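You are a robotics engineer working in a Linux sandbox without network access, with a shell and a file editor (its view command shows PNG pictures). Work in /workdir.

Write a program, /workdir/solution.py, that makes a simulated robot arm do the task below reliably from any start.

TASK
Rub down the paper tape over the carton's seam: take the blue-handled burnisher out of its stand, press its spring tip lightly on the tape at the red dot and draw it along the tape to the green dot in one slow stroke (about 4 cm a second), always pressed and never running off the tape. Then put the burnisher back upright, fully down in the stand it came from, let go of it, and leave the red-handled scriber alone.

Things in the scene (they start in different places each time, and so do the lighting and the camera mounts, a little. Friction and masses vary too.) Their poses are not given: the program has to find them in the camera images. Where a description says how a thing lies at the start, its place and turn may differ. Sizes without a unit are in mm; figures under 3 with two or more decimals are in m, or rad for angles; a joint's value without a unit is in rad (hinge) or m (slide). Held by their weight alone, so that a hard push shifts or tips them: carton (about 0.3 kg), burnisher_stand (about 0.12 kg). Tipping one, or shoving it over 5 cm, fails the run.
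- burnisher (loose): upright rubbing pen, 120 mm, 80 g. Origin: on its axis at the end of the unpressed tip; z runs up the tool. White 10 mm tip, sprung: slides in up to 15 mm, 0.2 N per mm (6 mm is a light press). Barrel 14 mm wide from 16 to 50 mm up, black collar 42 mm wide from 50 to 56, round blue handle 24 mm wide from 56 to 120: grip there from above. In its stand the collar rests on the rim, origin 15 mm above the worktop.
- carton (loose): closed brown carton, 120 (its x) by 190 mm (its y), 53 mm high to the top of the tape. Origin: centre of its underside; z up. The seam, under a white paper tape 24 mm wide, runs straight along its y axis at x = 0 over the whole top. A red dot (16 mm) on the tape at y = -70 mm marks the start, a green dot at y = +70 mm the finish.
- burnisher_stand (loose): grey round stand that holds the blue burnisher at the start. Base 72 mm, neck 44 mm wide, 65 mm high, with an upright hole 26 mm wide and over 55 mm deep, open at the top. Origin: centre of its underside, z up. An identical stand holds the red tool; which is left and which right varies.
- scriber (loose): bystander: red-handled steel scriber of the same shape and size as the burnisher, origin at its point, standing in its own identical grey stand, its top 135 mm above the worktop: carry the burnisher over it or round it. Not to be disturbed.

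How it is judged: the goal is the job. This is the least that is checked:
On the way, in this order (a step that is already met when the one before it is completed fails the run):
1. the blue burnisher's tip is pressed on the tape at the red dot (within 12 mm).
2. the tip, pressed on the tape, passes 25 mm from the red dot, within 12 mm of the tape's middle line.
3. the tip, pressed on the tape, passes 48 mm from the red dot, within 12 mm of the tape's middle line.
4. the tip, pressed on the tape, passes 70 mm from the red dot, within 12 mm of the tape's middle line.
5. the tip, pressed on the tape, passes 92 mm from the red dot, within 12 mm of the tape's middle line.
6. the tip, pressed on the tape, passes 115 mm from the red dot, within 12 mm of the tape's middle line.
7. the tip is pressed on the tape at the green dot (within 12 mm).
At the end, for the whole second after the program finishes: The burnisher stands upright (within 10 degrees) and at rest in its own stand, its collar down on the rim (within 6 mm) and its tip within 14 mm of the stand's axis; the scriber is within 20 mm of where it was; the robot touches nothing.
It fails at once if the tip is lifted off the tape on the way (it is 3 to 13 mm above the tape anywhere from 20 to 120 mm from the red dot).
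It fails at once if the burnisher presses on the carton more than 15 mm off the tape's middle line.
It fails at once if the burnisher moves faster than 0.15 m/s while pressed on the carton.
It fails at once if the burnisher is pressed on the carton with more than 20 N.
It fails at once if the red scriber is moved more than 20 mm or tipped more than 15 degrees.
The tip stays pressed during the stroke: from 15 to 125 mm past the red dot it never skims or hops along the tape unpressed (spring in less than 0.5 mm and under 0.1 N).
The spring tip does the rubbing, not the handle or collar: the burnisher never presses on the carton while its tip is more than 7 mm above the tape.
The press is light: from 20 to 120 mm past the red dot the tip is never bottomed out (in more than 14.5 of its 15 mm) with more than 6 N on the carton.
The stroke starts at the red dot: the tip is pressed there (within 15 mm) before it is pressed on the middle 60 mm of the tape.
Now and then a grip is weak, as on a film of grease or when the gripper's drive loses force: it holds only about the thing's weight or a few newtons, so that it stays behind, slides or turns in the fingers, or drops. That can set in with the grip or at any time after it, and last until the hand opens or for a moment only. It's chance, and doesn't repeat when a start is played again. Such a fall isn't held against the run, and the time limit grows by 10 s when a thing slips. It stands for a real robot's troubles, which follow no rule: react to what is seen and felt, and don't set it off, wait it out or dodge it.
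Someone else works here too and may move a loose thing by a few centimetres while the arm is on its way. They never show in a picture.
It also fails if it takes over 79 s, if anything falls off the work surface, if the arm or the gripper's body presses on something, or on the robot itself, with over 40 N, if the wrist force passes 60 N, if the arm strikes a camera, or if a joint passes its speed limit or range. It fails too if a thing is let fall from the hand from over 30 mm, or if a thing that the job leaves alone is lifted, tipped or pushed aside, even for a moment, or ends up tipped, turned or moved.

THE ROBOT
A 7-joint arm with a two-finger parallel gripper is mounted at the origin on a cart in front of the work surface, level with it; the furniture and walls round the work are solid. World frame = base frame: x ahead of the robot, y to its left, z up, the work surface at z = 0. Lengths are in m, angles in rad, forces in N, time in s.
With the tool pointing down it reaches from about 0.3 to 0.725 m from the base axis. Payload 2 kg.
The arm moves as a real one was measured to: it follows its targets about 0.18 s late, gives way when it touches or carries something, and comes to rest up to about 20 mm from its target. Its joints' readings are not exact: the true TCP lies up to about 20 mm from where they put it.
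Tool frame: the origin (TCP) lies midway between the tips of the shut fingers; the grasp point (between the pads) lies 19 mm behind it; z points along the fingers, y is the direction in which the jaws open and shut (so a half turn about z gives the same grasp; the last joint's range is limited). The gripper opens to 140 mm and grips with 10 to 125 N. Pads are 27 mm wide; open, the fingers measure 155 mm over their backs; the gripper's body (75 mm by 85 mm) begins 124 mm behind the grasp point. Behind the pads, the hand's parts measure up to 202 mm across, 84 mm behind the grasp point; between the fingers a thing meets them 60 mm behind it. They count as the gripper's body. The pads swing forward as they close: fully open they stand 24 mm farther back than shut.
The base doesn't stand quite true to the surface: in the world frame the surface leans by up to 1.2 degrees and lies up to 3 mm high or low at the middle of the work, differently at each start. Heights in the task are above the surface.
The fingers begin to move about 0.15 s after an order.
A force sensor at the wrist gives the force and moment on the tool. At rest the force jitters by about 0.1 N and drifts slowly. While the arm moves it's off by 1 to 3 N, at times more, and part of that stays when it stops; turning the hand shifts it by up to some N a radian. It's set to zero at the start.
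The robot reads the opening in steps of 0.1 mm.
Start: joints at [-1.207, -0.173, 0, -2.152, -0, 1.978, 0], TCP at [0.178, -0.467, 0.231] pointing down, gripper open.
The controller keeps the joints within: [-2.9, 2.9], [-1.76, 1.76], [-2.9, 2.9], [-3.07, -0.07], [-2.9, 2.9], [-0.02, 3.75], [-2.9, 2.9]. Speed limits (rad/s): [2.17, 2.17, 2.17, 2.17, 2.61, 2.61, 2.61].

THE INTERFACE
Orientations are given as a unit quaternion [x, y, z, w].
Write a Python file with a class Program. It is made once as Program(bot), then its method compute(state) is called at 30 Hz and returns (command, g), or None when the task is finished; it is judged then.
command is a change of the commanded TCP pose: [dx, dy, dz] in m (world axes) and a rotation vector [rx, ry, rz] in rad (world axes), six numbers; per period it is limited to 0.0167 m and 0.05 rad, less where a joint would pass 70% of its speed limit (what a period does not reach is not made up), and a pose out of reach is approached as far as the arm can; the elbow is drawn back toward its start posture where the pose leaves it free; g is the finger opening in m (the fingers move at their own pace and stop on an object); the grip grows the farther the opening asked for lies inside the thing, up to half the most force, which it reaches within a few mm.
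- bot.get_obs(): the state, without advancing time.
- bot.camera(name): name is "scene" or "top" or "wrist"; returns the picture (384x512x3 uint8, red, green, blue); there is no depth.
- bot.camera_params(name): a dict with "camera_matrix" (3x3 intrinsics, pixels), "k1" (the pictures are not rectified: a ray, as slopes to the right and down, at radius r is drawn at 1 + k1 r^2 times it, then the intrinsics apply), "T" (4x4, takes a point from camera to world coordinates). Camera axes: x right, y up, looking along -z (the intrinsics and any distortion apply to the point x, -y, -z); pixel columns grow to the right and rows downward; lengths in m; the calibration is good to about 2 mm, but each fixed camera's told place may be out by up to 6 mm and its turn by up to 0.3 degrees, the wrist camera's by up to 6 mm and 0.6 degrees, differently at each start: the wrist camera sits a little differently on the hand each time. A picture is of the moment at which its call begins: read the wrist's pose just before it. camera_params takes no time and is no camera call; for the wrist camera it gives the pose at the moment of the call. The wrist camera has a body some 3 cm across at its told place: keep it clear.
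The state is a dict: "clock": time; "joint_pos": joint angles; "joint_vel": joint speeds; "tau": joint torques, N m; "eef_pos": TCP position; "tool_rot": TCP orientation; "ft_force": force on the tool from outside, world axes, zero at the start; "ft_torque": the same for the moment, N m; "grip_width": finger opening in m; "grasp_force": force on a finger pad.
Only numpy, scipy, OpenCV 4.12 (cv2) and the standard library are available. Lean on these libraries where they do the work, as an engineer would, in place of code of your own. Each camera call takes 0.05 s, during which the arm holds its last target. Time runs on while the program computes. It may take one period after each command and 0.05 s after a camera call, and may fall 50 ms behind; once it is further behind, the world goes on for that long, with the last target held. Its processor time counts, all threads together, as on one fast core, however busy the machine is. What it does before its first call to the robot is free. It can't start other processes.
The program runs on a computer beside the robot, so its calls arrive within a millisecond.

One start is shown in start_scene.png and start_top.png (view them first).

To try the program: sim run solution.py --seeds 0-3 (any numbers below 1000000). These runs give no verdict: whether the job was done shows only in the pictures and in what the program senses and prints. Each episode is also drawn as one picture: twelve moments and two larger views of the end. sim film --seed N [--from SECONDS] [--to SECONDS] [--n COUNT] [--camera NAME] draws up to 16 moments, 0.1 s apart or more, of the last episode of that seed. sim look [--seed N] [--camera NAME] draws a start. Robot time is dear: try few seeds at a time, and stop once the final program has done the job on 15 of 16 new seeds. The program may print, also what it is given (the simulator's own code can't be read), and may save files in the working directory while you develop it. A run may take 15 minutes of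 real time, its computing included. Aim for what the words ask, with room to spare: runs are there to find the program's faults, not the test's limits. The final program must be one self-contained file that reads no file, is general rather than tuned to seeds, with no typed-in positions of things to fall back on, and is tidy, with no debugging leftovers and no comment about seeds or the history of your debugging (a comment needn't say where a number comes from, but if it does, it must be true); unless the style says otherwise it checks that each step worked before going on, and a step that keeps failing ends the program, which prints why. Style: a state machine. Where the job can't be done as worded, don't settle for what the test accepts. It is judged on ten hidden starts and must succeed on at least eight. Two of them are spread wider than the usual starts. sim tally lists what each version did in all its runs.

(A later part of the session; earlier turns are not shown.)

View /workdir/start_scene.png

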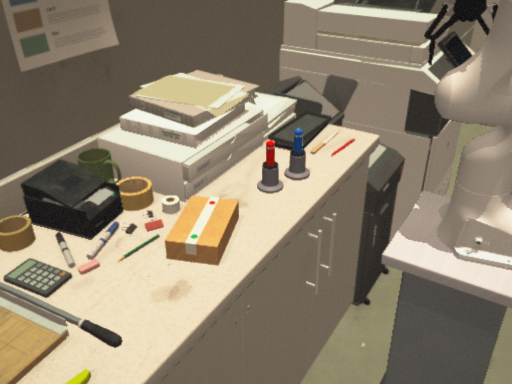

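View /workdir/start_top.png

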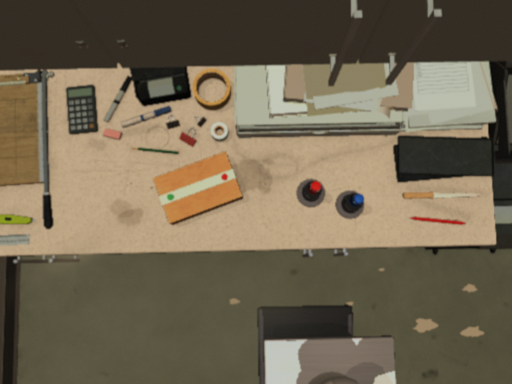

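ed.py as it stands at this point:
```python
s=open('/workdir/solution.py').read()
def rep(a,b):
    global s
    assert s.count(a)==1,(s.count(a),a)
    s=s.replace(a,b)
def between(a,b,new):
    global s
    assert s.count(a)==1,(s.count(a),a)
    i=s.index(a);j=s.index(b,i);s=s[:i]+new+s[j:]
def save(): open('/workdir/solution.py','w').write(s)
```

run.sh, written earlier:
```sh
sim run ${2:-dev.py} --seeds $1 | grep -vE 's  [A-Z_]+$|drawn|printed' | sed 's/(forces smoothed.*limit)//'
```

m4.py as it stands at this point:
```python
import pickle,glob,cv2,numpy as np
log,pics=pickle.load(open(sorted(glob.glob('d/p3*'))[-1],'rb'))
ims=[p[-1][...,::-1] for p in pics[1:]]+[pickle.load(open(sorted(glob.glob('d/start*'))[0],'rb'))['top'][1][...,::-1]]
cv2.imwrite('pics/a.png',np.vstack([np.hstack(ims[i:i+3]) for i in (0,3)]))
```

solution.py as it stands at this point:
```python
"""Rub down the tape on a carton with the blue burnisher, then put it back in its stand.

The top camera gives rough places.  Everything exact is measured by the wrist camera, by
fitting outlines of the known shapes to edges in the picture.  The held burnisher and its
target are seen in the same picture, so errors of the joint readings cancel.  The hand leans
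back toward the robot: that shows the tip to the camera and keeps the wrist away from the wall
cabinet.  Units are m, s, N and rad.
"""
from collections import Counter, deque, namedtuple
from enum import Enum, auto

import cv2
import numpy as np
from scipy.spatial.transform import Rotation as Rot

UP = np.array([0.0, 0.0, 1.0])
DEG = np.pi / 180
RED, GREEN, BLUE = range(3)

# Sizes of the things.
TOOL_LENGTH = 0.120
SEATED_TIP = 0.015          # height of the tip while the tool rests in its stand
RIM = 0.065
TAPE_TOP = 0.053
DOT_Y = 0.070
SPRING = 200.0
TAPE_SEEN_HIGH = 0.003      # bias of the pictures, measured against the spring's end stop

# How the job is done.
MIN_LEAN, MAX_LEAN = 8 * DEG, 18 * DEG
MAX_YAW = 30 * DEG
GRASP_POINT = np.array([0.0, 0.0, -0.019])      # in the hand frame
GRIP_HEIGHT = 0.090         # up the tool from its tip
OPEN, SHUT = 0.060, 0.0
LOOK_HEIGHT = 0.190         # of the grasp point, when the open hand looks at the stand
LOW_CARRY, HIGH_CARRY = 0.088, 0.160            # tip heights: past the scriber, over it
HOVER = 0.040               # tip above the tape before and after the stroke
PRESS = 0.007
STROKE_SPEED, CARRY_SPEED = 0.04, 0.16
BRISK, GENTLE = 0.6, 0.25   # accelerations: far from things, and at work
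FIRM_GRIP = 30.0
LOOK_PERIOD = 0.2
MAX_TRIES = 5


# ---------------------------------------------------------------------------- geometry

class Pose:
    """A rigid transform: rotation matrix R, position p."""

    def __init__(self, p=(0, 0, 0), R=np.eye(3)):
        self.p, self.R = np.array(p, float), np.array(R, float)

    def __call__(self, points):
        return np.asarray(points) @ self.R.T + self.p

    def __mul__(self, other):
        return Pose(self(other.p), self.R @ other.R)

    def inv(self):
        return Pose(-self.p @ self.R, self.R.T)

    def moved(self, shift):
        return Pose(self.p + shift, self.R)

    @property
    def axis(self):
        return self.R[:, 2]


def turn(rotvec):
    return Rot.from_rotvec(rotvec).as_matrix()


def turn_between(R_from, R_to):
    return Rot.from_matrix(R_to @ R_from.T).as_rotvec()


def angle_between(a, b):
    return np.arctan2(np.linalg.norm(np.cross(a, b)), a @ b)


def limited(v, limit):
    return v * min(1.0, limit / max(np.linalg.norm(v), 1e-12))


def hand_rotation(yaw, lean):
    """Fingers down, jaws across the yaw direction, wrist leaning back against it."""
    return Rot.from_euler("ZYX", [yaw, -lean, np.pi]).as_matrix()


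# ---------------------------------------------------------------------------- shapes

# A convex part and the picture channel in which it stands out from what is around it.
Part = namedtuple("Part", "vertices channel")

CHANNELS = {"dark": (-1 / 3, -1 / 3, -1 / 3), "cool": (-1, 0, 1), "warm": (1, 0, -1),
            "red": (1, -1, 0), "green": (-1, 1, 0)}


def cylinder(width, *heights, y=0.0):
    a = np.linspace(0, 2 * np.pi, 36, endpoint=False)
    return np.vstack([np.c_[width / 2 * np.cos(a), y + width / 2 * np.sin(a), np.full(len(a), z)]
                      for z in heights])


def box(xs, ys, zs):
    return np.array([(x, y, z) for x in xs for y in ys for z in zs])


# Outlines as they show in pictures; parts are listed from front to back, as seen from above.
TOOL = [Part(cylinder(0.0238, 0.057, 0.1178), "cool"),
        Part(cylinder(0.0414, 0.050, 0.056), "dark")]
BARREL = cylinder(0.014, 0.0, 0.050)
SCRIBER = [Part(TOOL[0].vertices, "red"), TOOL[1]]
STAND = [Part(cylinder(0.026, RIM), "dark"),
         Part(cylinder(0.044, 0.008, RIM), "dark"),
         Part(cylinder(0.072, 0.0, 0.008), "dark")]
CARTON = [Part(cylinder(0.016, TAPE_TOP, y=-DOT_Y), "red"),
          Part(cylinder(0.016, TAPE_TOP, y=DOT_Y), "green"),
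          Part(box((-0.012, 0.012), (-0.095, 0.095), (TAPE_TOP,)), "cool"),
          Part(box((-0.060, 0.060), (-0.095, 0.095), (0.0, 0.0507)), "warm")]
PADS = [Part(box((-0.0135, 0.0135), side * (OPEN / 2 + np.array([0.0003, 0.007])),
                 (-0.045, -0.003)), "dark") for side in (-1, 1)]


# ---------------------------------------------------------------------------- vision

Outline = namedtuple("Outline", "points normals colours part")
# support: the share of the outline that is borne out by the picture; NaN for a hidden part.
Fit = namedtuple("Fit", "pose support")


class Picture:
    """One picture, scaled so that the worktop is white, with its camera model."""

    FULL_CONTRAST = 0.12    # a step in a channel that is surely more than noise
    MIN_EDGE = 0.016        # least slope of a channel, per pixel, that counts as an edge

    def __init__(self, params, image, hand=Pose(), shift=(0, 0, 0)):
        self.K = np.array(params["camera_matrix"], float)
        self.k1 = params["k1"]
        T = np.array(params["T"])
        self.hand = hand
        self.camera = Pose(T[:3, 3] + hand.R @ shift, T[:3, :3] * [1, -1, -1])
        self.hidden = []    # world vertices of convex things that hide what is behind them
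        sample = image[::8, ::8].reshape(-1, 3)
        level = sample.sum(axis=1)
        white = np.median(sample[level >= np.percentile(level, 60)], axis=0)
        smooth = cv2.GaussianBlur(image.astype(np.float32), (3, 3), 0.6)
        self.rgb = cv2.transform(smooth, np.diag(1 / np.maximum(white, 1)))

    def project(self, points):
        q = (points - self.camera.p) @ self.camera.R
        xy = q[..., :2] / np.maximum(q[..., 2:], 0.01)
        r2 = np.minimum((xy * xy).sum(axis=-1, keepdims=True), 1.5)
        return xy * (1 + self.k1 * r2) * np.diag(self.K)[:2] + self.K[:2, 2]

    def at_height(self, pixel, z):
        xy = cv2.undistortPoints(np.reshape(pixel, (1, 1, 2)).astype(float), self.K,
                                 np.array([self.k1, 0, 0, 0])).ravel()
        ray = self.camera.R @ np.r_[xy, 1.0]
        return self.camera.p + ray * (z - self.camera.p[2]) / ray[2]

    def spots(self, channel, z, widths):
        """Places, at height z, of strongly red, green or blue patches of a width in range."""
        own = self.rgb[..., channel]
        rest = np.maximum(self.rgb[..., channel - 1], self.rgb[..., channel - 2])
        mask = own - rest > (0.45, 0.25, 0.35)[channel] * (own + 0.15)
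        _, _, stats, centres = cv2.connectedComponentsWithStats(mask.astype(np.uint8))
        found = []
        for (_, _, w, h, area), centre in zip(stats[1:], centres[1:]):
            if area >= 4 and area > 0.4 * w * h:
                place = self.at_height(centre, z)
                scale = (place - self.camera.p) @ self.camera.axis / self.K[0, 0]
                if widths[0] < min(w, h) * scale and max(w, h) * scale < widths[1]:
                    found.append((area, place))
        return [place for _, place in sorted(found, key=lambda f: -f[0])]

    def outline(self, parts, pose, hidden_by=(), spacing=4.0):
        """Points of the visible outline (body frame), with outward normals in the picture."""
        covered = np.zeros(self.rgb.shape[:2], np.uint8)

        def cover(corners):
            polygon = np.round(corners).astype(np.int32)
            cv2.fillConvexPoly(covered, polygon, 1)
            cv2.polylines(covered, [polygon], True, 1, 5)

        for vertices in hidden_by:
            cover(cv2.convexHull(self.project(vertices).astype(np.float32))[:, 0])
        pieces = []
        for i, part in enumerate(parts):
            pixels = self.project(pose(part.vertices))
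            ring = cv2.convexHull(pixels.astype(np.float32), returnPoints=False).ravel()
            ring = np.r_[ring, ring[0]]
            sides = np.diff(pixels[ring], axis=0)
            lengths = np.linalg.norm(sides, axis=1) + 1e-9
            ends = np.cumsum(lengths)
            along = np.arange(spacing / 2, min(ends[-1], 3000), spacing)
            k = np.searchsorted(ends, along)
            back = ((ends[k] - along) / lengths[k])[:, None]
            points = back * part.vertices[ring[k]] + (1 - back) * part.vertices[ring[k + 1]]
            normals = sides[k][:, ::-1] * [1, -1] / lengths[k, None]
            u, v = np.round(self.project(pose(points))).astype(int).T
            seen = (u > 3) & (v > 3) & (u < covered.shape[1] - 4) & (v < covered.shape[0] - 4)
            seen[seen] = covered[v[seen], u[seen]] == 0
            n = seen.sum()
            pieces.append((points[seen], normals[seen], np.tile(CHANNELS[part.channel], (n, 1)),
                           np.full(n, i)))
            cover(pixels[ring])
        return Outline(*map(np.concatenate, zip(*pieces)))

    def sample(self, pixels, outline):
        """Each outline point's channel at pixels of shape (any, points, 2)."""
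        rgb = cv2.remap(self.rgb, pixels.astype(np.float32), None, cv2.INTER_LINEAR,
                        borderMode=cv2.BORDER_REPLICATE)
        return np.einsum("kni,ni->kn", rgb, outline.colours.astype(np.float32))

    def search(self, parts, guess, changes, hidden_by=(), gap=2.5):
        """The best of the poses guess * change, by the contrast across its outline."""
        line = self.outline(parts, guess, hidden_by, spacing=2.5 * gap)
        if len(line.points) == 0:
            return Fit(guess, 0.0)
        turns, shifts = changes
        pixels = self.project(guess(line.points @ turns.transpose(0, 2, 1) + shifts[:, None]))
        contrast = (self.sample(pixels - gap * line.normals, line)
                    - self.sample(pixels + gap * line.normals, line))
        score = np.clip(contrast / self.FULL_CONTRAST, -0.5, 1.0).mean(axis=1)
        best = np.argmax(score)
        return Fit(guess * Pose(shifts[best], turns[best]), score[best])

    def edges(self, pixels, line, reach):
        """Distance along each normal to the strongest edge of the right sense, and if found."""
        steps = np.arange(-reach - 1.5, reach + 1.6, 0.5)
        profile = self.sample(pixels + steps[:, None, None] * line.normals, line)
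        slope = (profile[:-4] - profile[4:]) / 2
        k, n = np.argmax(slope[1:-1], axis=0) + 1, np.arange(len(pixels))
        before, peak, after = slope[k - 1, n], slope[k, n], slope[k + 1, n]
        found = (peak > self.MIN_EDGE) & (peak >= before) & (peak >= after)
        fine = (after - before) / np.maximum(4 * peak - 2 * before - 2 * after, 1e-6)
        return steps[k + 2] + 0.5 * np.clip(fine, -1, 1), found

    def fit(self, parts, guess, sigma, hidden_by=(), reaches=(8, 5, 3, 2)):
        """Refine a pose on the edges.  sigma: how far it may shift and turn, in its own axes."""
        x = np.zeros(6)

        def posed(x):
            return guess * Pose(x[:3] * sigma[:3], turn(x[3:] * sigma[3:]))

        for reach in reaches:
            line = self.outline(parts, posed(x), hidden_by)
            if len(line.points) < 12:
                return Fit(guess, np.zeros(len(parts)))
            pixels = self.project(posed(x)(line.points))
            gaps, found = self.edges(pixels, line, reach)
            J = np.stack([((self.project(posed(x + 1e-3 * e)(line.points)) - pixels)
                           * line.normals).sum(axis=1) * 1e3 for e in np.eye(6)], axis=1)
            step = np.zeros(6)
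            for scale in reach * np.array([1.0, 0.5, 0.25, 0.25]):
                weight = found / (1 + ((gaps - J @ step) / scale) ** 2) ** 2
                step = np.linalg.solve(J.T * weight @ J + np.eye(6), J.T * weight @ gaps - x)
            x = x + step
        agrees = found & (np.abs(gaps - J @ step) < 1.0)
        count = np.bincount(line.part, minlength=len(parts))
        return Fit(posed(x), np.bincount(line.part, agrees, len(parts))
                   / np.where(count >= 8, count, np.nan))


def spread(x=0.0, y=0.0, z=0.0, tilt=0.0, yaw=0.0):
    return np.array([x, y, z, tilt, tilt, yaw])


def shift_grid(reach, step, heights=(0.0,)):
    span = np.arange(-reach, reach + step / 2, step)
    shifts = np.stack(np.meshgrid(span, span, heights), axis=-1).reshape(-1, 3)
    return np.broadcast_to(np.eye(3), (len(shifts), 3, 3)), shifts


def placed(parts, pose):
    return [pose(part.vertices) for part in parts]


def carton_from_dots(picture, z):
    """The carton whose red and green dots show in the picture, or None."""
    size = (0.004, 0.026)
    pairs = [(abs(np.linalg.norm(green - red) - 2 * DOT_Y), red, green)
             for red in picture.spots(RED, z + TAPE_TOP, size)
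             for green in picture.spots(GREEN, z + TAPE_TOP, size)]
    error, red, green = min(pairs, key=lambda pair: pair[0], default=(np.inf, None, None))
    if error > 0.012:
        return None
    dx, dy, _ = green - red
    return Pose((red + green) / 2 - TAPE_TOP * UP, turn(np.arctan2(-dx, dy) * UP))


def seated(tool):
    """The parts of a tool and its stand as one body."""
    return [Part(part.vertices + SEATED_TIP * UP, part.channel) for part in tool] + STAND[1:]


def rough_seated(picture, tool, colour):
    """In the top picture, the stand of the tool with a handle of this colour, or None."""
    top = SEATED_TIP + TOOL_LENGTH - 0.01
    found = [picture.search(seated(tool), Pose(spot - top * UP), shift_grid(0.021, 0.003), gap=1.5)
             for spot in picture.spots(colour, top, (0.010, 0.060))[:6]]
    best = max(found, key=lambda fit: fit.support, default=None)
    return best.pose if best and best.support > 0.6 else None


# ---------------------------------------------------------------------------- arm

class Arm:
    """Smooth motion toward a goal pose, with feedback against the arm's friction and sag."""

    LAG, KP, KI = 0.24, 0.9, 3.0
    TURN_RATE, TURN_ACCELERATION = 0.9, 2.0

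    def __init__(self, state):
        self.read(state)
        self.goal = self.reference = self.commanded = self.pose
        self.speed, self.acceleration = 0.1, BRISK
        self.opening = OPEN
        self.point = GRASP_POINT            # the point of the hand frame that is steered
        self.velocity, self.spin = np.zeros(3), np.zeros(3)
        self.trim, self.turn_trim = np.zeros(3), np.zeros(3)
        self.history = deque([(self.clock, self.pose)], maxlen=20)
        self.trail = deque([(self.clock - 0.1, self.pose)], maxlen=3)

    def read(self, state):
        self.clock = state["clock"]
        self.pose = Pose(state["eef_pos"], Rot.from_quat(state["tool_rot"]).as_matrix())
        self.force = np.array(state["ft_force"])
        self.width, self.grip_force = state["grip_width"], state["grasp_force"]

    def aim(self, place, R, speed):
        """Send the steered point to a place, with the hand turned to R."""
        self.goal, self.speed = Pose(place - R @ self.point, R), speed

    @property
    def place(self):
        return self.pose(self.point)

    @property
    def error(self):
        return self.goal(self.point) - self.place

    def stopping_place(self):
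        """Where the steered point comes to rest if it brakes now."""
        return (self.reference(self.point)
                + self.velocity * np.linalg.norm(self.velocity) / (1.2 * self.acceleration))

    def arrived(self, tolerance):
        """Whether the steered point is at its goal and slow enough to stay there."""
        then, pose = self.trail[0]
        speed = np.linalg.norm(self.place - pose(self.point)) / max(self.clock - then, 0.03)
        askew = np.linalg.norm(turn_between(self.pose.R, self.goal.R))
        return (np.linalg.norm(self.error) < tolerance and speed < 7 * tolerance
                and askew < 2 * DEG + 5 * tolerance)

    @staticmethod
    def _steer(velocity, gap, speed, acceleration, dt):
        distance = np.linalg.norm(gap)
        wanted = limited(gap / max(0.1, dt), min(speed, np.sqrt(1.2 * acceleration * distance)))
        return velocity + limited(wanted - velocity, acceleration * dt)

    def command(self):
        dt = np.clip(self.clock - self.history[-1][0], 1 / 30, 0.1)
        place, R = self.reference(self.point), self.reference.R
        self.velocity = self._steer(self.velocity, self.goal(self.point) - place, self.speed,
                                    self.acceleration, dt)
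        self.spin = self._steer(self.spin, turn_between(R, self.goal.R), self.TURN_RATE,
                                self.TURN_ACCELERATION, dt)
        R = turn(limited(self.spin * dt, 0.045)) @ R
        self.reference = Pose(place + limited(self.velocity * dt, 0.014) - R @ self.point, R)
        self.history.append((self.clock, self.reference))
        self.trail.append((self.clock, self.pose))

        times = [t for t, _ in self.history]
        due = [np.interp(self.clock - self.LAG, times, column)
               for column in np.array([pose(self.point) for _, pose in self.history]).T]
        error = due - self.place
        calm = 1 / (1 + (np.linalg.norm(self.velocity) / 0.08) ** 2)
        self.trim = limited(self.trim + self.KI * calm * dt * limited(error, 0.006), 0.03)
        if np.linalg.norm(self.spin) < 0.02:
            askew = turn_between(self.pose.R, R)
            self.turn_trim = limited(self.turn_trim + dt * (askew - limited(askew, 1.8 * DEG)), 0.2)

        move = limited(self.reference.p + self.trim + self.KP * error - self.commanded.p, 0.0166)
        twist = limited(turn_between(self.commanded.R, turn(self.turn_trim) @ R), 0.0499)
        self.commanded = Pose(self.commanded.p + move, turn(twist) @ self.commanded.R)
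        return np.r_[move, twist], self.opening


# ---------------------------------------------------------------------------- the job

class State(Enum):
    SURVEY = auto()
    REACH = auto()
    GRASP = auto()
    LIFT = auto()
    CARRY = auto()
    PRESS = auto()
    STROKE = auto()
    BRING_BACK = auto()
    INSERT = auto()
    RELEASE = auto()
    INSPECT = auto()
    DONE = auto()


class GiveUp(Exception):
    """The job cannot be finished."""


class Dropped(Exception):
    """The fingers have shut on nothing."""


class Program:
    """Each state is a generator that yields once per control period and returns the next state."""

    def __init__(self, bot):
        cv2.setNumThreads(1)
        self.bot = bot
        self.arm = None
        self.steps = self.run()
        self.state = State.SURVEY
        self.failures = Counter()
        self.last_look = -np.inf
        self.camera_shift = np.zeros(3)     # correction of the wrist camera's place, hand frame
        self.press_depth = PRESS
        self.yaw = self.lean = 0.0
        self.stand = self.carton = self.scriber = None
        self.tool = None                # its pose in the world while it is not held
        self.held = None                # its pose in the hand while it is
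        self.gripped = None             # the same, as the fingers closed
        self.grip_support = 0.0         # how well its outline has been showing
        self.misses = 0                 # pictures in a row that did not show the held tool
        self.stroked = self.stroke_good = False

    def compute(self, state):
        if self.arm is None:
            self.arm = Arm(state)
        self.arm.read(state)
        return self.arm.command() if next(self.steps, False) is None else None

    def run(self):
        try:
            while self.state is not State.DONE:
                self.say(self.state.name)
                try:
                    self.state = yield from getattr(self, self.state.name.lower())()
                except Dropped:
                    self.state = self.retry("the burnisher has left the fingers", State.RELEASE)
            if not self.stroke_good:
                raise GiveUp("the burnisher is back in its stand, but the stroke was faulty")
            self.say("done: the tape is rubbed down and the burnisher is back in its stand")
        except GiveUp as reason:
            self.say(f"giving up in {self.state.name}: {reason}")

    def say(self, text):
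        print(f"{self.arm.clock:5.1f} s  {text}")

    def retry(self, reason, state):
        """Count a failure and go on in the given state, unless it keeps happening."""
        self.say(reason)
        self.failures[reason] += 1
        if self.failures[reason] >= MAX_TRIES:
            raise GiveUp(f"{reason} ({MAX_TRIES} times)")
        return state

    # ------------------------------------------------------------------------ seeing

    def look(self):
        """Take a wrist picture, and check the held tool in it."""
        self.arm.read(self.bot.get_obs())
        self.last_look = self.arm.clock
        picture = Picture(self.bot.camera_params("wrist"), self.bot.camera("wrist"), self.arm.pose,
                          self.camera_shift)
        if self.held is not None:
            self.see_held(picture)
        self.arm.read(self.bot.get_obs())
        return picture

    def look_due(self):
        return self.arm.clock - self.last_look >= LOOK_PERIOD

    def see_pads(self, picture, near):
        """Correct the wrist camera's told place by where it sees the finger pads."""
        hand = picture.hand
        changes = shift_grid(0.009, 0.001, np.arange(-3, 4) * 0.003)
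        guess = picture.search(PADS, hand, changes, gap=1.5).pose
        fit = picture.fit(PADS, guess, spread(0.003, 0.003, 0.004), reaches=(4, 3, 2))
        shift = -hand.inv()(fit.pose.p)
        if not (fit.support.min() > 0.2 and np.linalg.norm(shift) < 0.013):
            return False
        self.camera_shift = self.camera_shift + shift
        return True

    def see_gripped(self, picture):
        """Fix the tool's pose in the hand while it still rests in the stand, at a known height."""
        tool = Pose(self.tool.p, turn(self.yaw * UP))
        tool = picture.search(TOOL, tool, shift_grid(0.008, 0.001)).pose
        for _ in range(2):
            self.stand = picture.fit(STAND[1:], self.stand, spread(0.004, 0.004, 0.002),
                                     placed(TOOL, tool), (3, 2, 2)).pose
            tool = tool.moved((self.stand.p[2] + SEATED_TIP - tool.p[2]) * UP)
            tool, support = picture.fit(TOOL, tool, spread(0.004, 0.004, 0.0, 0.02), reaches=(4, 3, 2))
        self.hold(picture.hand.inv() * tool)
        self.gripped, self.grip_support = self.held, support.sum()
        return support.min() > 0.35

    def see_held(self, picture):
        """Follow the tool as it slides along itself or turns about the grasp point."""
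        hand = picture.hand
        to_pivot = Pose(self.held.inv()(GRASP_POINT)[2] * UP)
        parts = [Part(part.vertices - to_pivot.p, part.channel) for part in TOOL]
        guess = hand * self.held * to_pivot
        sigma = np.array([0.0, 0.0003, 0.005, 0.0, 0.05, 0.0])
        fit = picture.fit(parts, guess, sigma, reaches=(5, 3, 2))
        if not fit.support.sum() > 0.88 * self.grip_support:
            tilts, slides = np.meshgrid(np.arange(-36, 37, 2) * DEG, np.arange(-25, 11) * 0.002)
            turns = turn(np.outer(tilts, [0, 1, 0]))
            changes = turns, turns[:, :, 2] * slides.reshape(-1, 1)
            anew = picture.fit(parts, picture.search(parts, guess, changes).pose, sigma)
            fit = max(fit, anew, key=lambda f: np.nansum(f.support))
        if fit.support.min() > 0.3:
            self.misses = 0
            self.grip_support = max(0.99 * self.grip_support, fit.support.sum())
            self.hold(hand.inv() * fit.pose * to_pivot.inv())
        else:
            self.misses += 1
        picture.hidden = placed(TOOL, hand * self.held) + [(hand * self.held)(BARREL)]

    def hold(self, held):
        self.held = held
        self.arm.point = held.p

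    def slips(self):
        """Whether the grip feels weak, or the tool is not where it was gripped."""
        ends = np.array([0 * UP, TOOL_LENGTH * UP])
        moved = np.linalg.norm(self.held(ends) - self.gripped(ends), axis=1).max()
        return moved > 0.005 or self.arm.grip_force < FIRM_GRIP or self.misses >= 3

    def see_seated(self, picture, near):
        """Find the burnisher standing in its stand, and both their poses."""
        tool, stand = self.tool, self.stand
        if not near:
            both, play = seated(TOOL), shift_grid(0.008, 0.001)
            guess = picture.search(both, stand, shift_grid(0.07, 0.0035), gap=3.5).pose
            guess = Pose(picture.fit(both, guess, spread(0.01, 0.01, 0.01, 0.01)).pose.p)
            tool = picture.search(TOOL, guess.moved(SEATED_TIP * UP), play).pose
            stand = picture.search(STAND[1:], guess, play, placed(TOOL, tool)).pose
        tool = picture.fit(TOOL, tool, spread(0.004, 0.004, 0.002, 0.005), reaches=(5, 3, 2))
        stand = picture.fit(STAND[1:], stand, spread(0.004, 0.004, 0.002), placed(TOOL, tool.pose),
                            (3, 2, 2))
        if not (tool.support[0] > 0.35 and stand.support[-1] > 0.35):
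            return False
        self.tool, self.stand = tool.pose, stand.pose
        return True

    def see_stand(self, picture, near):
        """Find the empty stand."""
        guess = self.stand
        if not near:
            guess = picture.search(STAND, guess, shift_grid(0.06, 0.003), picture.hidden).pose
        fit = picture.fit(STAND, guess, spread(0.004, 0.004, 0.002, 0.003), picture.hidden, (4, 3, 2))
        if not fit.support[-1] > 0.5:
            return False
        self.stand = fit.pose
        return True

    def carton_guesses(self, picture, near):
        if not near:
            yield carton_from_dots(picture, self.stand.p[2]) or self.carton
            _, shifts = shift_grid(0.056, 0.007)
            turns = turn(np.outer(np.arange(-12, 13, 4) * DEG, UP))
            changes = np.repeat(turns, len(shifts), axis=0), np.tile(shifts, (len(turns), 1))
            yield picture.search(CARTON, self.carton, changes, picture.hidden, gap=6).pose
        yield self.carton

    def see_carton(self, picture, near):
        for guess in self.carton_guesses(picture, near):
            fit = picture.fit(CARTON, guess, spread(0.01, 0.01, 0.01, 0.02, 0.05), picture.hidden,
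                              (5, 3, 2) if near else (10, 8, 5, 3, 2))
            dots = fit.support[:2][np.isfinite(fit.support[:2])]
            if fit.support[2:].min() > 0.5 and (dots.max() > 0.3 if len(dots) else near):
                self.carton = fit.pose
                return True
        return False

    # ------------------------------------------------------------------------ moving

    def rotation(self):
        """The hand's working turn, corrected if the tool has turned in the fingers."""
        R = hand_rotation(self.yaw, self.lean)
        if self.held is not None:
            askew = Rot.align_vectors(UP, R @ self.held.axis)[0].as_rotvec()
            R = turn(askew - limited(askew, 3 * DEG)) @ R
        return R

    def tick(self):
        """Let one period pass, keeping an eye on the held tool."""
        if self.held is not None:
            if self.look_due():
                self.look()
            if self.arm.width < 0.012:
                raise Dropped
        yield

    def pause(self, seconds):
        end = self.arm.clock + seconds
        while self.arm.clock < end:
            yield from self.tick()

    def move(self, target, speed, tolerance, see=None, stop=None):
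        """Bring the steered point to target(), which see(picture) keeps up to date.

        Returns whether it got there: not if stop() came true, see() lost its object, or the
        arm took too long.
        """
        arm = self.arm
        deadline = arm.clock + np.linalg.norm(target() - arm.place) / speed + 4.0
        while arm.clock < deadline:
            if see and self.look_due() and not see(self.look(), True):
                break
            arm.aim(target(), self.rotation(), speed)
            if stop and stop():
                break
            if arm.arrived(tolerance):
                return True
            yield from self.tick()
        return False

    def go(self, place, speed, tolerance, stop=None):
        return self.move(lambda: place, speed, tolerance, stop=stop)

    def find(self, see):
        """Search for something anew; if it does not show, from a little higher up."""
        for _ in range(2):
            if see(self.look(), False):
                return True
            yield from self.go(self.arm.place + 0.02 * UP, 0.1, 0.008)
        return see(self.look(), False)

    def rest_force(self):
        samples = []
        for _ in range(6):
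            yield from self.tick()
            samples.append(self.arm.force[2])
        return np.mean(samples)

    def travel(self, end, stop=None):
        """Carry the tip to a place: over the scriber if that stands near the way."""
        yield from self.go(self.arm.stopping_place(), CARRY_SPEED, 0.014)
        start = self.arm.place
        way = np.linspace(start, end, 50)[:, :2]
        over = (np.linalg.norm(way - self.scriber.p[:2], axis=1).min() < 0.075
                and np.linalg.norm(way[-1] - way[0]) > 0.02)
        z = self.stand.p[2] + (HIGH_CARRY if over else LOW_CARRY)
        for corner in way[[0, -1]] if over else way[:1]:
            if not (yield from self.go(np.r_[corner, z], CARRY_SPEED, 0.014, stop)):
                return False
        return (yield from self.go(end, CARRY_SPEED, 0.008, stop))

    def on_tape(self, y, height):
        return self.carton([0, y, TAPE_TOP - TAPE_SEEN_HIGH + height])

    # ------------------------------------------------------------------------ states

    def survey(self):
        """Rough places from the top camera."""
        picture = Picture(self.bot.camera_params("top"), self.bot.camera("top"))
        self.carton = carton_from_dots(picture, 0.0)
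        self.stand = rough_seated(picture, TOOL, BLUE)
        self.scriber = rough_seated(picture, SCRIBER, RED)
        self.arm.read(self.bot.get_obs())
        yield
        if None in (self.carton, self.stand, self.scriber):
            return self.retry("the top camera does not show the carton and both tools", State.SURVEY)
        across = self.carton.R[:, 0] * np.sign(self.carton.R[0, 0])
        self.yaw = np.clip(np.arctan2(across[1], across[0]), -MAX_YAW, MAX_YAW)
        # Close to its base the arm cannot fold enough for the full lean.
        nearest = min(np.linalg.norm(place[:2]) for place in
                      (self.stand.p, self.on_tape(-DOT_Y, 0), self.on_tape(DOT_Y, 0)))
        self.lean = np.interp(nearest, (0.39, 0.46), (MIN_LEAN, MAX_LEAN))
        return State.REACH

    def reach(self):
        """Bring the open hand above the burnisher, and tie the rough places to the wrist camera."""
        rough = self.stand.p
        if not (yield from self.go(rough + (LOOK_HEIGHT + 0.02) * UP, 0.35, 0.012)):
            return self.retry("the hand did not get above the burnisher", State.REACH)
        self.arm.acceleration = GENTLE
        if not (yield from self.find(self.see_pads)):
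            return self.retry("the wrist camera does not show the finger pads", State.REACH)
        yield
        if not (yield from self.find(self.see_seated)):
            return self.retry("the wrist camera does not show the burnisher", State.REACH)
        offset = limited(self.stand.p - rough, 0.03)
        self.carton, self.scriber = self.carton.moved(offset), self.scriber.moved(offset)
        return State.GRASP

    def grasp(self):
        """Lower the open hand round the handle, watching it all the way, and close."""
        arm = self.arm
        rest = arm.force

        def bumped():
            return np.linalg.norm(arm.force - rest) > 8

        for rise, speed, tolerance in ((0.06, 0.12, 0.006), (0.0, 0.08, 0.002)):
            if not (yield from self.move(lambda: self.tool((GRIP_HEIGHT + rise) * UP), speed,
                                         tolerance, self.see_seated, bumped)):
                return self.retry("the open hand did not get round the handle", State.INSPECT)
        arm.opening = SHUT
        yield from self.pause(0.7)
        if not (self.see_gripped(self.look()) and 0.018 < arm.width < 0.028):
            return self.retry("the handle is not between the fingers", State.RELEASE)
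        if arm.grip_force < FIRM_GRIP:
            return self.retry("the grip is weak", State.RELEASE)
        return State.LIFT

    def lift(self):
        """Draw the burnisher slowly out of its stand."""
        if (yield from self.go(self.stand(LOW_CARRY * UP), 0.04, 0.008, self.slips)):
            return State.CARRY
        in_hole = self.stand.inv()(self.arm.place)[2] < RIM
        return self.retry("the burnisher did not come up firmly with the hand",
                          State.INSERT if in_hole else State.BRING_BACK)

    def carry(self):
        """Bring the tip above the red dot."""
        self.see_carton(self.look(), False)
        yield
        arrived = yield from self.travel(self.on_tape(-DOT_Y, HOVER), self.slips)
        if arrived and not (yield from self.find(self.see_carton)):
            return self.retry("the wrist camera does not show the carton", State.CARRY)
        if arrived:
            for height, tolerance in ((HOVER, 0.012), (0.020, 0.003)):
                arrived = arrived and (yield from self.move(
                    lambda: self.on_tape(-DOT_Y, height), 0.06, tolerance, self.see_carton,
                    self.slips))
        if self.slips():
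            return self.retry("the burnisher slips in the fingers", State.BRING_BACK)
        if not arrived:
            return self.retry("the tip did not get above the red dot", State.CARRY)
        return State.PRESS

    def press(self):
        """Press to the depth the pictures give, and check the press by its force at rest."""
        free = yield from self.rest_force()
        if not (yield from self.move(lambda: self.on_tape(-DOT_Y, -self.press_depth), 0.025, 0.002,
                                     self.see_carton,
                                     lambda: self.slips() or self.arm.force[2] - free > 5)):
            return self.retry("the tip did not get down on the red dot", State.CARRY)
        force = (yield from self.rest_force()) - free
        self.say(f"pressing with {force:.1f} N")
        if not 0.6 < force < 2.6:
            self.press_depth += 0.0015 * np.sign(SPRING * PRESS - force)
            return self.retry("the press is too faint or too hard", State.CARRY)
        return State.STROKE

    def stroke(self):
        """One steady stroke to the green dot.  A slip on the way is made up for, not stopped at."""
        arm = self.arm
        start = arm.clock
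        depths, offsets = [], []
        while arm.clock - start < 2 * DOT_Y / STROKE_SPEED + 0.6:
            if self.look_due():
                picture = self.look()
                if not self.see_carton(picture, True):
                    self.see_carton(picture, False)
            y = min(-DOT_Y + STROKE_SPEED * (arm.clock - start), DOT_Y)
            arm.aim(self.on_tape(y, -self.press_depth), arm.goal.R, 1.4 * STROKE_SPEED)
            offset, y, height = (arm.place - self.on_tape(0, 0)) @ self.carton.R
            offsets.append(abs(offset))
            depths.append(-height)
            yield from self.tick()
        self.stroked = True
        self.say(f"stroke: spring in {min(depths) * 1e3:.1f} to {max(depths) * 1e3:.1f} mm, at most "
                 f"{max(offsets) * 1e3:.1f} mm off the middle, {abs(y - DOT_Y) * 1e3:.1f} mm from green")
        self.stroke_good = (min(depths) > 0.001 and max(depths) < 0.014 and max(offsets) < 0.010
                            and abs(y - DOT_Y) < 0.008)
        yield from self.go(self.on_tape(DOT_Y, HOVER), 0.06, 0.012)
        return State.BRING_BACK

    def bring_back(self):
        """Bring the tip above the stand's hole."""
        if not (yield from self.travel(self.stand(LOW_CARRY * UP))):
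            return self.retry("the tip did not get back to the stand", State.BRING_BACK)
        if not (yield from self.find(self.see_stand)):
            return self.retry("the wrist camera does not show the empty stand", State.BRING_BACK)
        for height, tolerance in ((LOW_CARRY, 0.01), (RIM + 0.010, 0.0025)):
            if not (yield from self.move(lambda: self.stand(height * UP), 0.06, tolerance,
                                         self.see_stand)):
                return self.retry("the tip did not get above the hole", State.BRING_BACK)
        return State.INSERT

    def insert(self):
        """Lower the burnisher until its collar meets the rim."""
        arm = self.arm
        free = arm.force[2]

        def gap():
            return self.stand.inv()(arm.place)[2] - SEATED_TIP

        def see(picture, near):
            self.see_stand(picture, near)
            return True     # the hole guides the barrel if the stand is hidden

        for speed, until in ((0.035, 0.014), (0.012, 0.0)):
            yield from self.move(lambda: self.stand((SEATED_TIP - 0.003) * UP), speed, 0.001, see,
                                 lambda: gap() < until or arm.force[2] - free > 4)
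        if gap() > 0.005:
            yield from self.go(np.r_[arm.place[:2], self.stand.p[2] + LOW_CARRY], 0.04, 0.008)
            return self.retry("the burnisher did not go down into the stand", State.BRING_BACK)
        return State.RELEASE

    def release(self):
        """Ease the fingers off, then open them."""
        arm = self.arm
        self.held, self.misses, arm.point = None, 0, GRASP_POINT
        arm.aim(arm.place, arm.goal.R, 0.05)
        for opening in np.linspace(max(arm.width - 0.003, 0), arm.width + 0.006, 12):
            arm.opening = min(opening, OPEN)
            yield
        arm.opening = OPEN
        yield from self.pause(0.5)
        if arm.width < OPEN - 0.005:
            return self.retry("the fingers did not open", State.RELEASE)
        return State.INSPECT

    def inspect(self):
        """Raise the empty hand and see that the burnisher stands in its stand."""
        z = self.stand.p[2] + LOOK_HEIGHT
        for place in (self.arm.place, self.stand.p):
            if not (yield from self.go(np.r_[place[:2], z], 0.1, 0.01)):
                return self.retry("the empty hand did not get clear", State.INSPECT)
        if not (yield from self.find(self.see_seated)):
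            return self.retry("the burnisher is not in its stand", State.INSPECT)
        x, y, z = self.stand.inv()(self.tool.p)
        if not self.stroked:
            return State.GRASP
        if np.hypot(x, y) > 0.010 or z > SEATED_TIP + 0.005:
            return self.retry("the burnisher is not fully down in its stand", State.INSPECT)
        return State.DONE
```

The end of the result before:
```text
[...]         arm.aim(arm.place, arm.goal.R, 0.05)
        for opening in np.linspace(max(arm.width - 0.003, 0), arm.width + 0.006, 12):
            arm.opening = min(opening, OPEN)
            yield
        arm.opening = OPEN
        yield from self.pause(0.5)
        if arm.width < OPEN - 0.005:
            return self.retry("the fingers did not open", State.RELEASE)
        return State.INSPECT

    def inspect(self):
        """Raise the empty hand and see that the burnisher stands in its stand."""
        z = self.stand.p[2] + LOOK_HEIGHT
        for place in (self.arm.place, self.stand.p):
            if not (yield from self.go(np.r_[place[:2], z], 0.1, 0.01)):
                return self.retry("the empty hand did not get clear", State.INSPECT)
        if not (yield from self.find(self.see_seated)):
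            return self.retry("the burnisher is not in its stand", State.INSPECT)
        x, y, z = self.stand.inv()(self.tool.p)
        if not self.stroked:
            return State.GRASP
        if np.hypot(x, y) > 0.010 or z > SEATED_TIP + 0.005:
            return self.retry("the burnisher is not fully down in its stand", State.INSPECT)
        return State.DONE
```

```bash
cd /workdir; python3 - <<'E'
from ed import *
between("def angle_between","def limited","")
rep("SPRING = 200.0\n","SPRING = 200.0              # stiffness of the tip\n")
rep("FIRM_GRIP = 30.0\n","FIRM_GRIP = 30.0            # a pad force below this is a weak grip\n")
rep("            tool, support = picture.fit(TOOL, tool, spread(0.004, 0.004, 0.0, 0.02), reaches=(4, 3, 2))","            tool, support = picture.fit(TOOL, tool, spread(0.004, 0.004, 0.0, 0.02),\n                                        reaches=(4, 3, 2))")
rep("        fit = picture.fit(STAND, guess, spread(0.004, 0.004, 0.002, 0.003), picture.hidden, (4, 3, 2))","        fit = picture.fit(STAND, guess, spread(0.004, 0.004, 0.002, 0.003), picture.hidden,\n                          (4, 3, 2))")
rep("the top camera does not show the carton and both tools","the top camera does not show carton and tools")
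between('        self.say(f"stroke:',"        self.stroke_good = (min",'''        self.say(f"stroke: spring in {min(depths) * 1e3:.1f} to {max(depths) * 1e3:.1f} mm, "
                 f"at most {max(offsets) * 1e3:.1f} mm off the middle, "
                 f"ended {abs(y - DOT_Y) * 1e3:.1f} mm from the green dot")
''')
rep('''        """Refine a pose on the edges.  sigma: how far it may shift and turn, in its own axes."""
''','''        """Refine a pose on the edges.  sigma: how far it may shift and turn, in its own axes.

        Each round finds the edges anew, within a reach in pixels, and takes one robustly
        reweighted linear step; that fits into the time between two commands.
        """
''')
rep('''    # ------------------------------------------------------------------------ seeing

''','''    # ------------------------------------------------------------------------ seeing
    # The see_... methods update a pose and tell whether the picture bore it out.  With near,
    # they only follow the thing from its last pose; without, they search some centimetres round.

''')
rep("    def carton_guesses(self, picture, near):\n",'    def carton_guesses(self, picture, near):\n        """Poses to start the carton\'s fit from, the most promising first."""\n')
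rep("    def see_carton(self, picture, near):\n",'    def see_carton(self, picture, near):\n        """Find the carton by its edges, its tape and whichever dots are in view."""\n')
rep("    def command(self):\n",'    def command(self):\n        """Advance the reference toward the goal, and return the robot command that follows it."""\n')
rep('''        x, y, z = self.stand.inv()(self.tool.p)
        if not self.stroked:
            return State.GRASP
''','''        if not self.stroked:
            return State.GRASP
        x, y, z = self.stand.inv()(self.tool.p)
''')
save()
E
awk 'length>100{print FNR}' solution.py; sh run.sh 200-207 solution.py
```

```text
seed 200: ran (28.58 s, 0.05 s of it while the program computed)
  peaks : {'wrist_N': 5.52, 'joint_speed': 0.27}
     13.7 s  pressing with 2.0 N
     17.8 s  stroke: spring in 6.1 to 7.9 mm, at most 1.6 mm off the middle, ended 1.5 mm from the green dot
     27.3 s  done: the tape is rubbed down and the burnisher is back in its stand
seed 201: ran (29.0 s, 0.07 s of it while the program computed)
  peaks : {'wrist_N': 2.07, 'joint_speed': 0.25}
     13.4 s  pressing with 1.6 N
     17.5 s  stroke: spring in 6.0 to 7.3 mm, at most 2.1 mm off the middle, ended 2.1 mm from the green dot
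     27.7 s  done: the tape is rubbed down and the burnisher is back in its stand
seed 202: ran (27.1 s, 0.05 s of it while the program computed)
  peaks : {'wrist_N': 2.24, 'joint_speed': 0.3}
     12.9 s  pressing with 1.6 N
     17.1 s  stroke: spring in 6.4 to 7.7 mm, at most 2.4 mm off the middle, ended 1.9 mm from the green dot
     25.8 s  done: the tape is rubbed down and the burnisher is back in its stand
seed 203: ran (28.71 s, 0.07 s of it while the program computed)
  peaks : {'wrist_N': 2.26, 'joint_speed': 0.37}; upsets: ['carton was moved 23 mm at 10.0 s']
     14.0 s  pressing with 1.5 N
     18.1 s  stroke: spring in 6.5 to 8.3 mm, at most 3.0 mm off the middle, ended 1.2 mm from the green dot
     27.4 s  done: the tape is rubbed down and the burnisher is back in its stand
seed 204: ran (33.4 s)
  peaks : {'wrist_N': 3.29, 'joint_speed': 0.3}
     15.9 s  pressing with 1.8 N
     20.1 s  stroke: spring in 5.7 to 8.9 mm, at most 3.7 mm off the middle, ended 1.7 mm from the green dot
     32.1 s  done: the tape is rubbed down and the burnisher is back in its stand
seed 205: ran (32.77 s, 0.05 s of it while the program computed)
  peaks : {'wrist_N': 3.37, 'joint_speed': 0.32}; upsets: ['carton was moved 21 mm at 12.0 s']
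     16.1 s  pressing with 1.5 N
     20.2 s  stroke: spring in 6.3 to 7.6 mm, at most 3.2 mm off the middle, ended 0.9 mm from the green dot
     31.5 s  done: the tape is rubbed down and the burnisher is back in its stand
seed 206: ran (29.12 s)
  peaks : {'wrist_N': 2.03, 'joint_speed': 0.34}; upsets: ['carton was moved 22 mm at 10.3 s']
     14.2 s  pressing with 1.4 N
     18.3 s  stroke: spring in 6.3 to 7.9 mm, at most 3.2 mm off the middle, ended 1.8 mm from the green dot
     27.8 s  done: the tape is rubbed down and the burnisher is back in its stand
seed 207: ran (35.46 s, 0.07 s of it while the program computed)
  peaks : {'wrist_N': 2.4, 'joint_speed': 0.27}; upsets: ['carton was moved 16 mm at 11.7 s']
     17.5 s  pressing with 1.2 N
     21.6 s  stroke: spring in 6.4 to 8.0 mm, at most 4.3 mm off the middle, ended 1.5 mm from the green dot
     34.2 s  done: the tape is rubbed down and the burnisher is back in its stand
8 run
```

```bash
cd /workdir; sh run.sh 208-215 solution.py; ls -t pics | head -20; sim film --seed 207 --from 16 --to 22.5 --n 12 --camera scene
```

```text
seed 208: ran (29.22 s)
  peaks : {'wrist_N': 3.07, 'joint_speed': 0.33}
     13.7 s  pressing with 1.4 N
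     17.9 s  stroke: spring in 5.8 to 7.8 mm, at most 1.8 mm off the middle, ended 1.3 mm from the green dot
     27.9 s  done: the tape is rubbed down and the burnisher is back in its stand
seed 209: ran (28.3 s)
  peaks : {'wrist_N': 5.67, 'joint_speed': 0.31}
     13.3 s  pressing with 1.5 N
     17.4 s  stroke: spring in 6.4 to 7.4 mm, at most 3.2 mm off the middle, ended 0.9 mm from the green dot
     27.0 s  done: the tape is rubbed down and the burnisher is back in its stand
seed 210: ran (33.7 s, 0.07 s of it while the program computed)
  peaks : {'wrist_N': 2.86, 'joint_speed': 0.32}; upsets: ['carton was moved 23 mm at 4.4 s']
      6.5 s  the grip is weak
     19.3 s  pressing with 1.2 N
     23.4 s  stroke: spring in 6.4 to 8.4 mm, at most 2.5 mm off the middle, ended 2.4 mm from the green dot
     32.4 s  done: the tape is rubbed down and the burnisher is back in its stand
seed 211: ran (34.78 s, 0.08 s of it while the program computed)
  peaks : {'wrist_N': 2.19, 'joint_speed': 0.29}; upsets: ['carton was moved 22 mm at 12.3 s']
     17.4 s  pressing with 1.5 N
     21.5 s  stroke: spring in 6.4 to 8.1 mm, at most 1.6 mm off the middle, ended 2.1 mm from the green dot
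     33.5 s  done: the tape is rubbed down and the burnisher is back in its stand
seed 212: ran (27.75 s)
  peaks : {'wrist_N': 3.81, 'joint_speed': 0.4}
     13.0 s  pressing with 1.5 N
     17.1 s  stroke: spring in 5.7 to 7.6 mm, at most 1.3 mm off the middle, ended 1.7 mm from the green dot
     26.4 s  done: the tape is rubbed down and the burnisher is back in its stand
seed 213: ran (32.38 s)
  peaks : {'wrist_N': 2.01, 'joint_speed': 0.27}
     15.4 s  pressing with 1.4 N
     19.5 s  stroke: spring in 6.6 to 7.7 mm, at most 2.4 mm off the middle, ended 1.9 mm from the green dot
     31.1 s  done: the tape is rubbed down and the burnisher is back in its stand
seed 214: ran (30.83 s)
  peaks : {'wrist_N': 6.31, 'joint_speed': 0.3}; upsets: ['carton was moved 24 mm at 10.4 s']
     15.5 s  pressing with 1.6 N
     19.6 s  stroke: spring in 5.6 to 8.1 mm, at most 1.6 mm off the middle, ended 0.3 mm from the green dot
     29.5 s  done: the tape is rubbed down and the burnisher is back in its stand
seed 215: ran (27.5 s, 0.05 s of it while the program computed)
  peaks : {'wrist_N': 2.5, 'joint_speed': 0.27}; upsets: ['carton was moved 25 mm at 4.3 s']
     12.8 s  pressing with 0.8 N
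     16.9 s  stroke: spring in 5.2 to 8.8 mm, at most 2.6 mm off the middle, ended 1.0 mm from the green dot
     26.2 s  done: the tape is rubbed down and the burnisher is back in its stand
8 run
film_63_215.png
film_63_214.png
film_63_213.png
film_63_212.png
film_63_211.png
film_63_210.png
film_63_209.png
film_63_208.png
film_55_207.png
film_55_206.png
film_55_205.png
film_55_204.png
film_55_203.png
film_55_202.png
film_55_201.png
film_55_200.png
film_47_105.png
film_47_0.png
a.png
film_45_107.png
picture: /workdir/pics/part_1_207.png
```

View /workdir/pics/part_1_207.png

```bash
cd /workdir; python3 - <<'E'
import cv2,glob,numpy as np
F=sorted(glob.glob('pics/film_55_2*')+glob.glob('pics/film_63_2*'))
I=[]
for f in F:
    im=cv2.imread(f); a=cv2.resize(im[470:620,980:1130],(250,250),interpolation=2); b=cv2.resize(im[750:1100,140:490],(250,250))
    c=np.hstack([a,b]);cv2.putText(c,f[-7:-4],(5,20),0,.7,(0,255,255),2);I.append(c)
cv2.imwrite('pics/a.png',np.vstack([np.hstack(I[i:i+4]) for i in range(0,16,4)]))
E
sim tally solution.py; grep -nE 'dbg|seed|open\(' solution.py
```

View /workdir/pics/a.png

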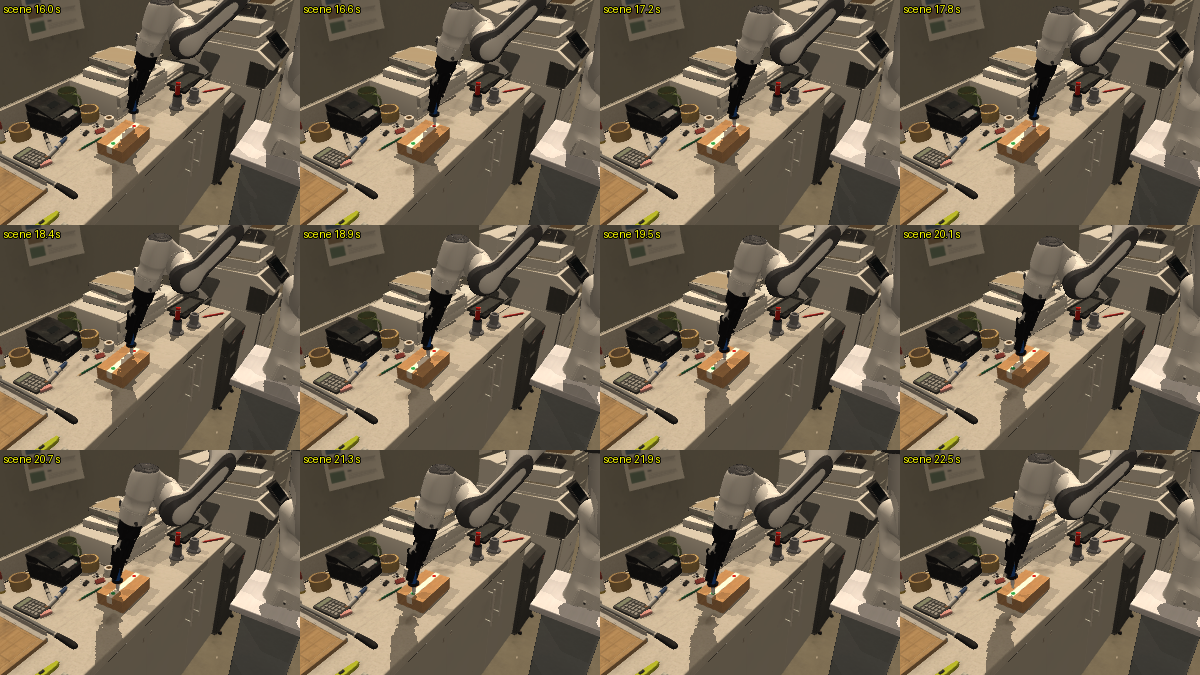

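```text
version 1, probe.py: 20 runs, on seeds 0-7,100-111; peak wrist force 0 N, highest fall 0 mm, largest shift of a thing to be left alone 0 mm
version 2, probe2.py: 2 runs, on seeds 0-1; peak wrist force 13 N, highest fall 0 mm, largest shift of a thing to be left alone 0 mm
version 3, probe3.py: 1 runs, on seeds 2; peak wrist force 2 N, highest fall 0 mm, largest shift of a thing to be left alone 0 mm
version 4, dev.py: 11 runs, on seeds 0-10; peak wrist force 7 N, highest fall 0 mm, largest shift of a thing to be left alone 0 mm
version 5, cal.py: 3 runs, on seeds 4-6; peak wrist force 8 N, highest fall 0 mm, largest shift of a thing to be left alone 0 mm
version 6, dev.py: 8 runs, on seeds 100-107; peak wrist force 4 N, highest fall 1 mm, largest shift of a thing to be left alone 0 mm
version 7, inj.py: 2 runs, on seeds 0,105; peak wrist force 3 N, highest fall 0 mm, largest shift of a thing to be left alone 0 mm
version 8, solution.py as it stands: 16 runs, on seeds 200-215; peak wrist force 6 N, highest fall 0 mm, largest shift of a thing to be left alone 0 mm
```

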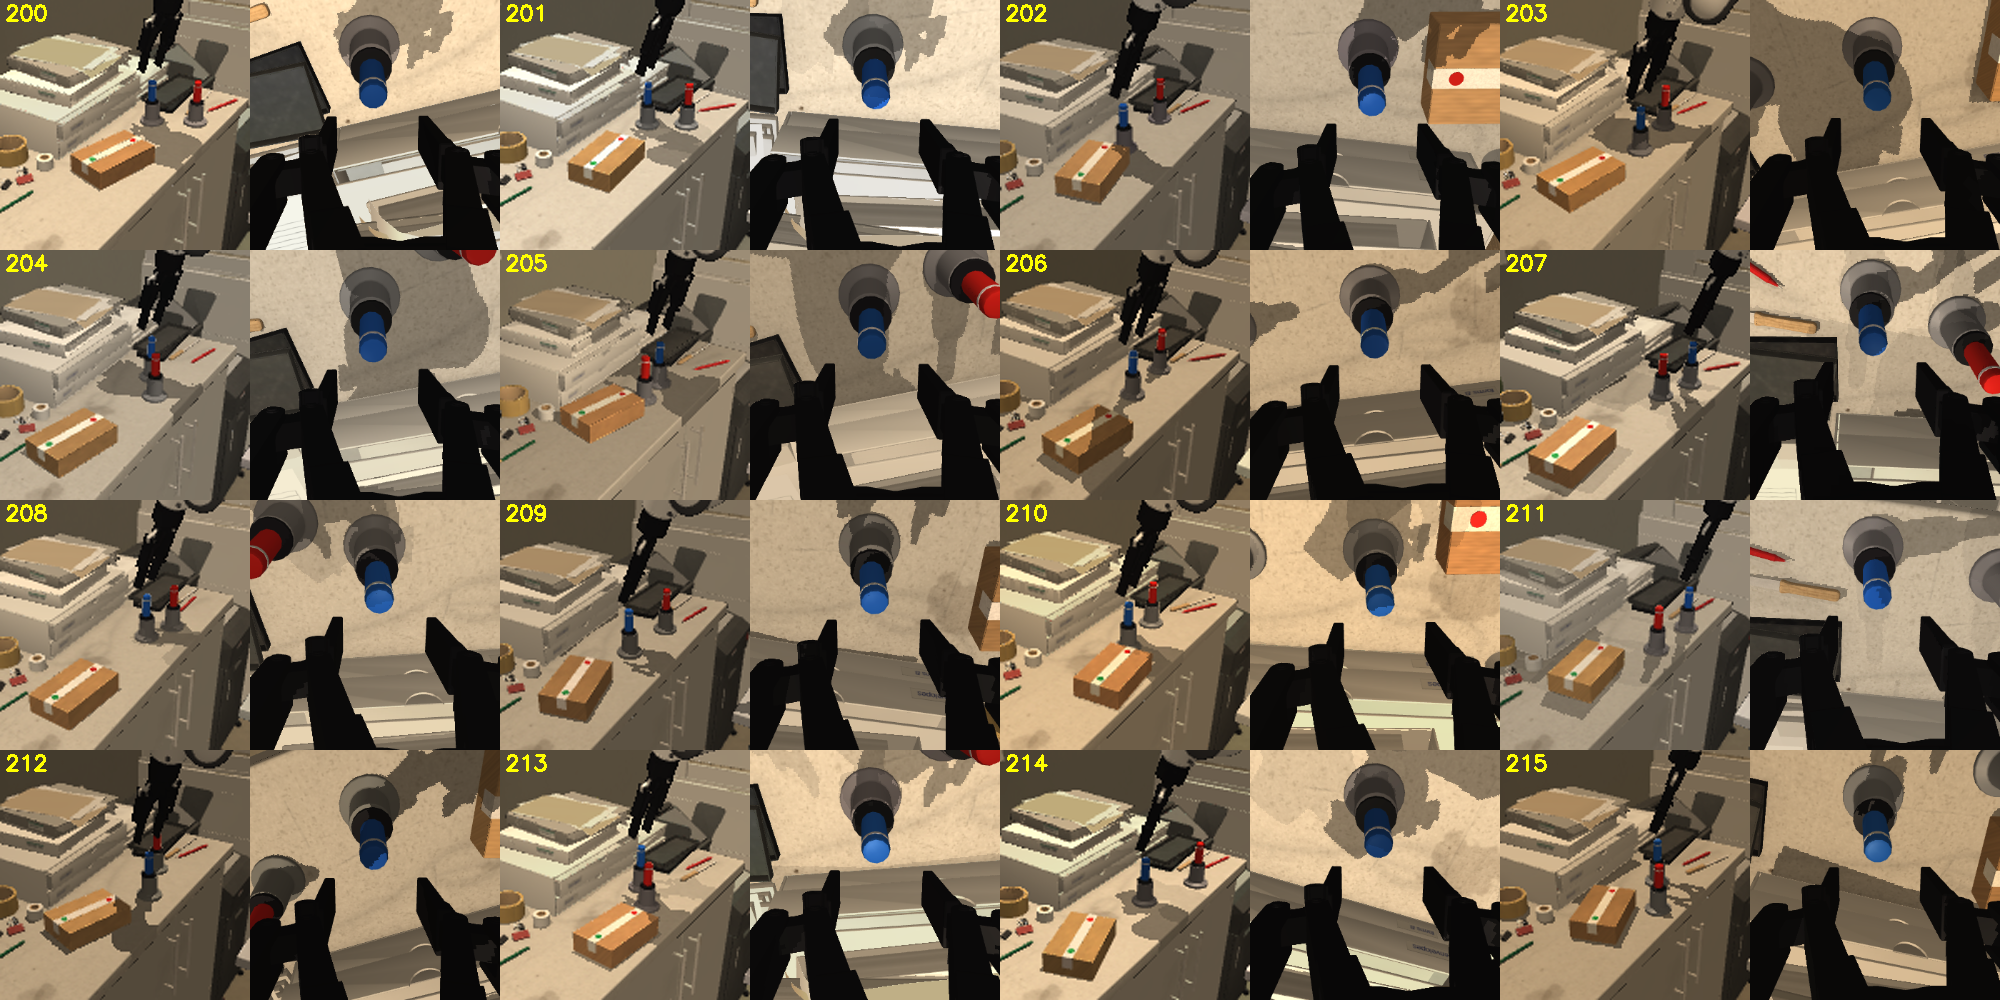

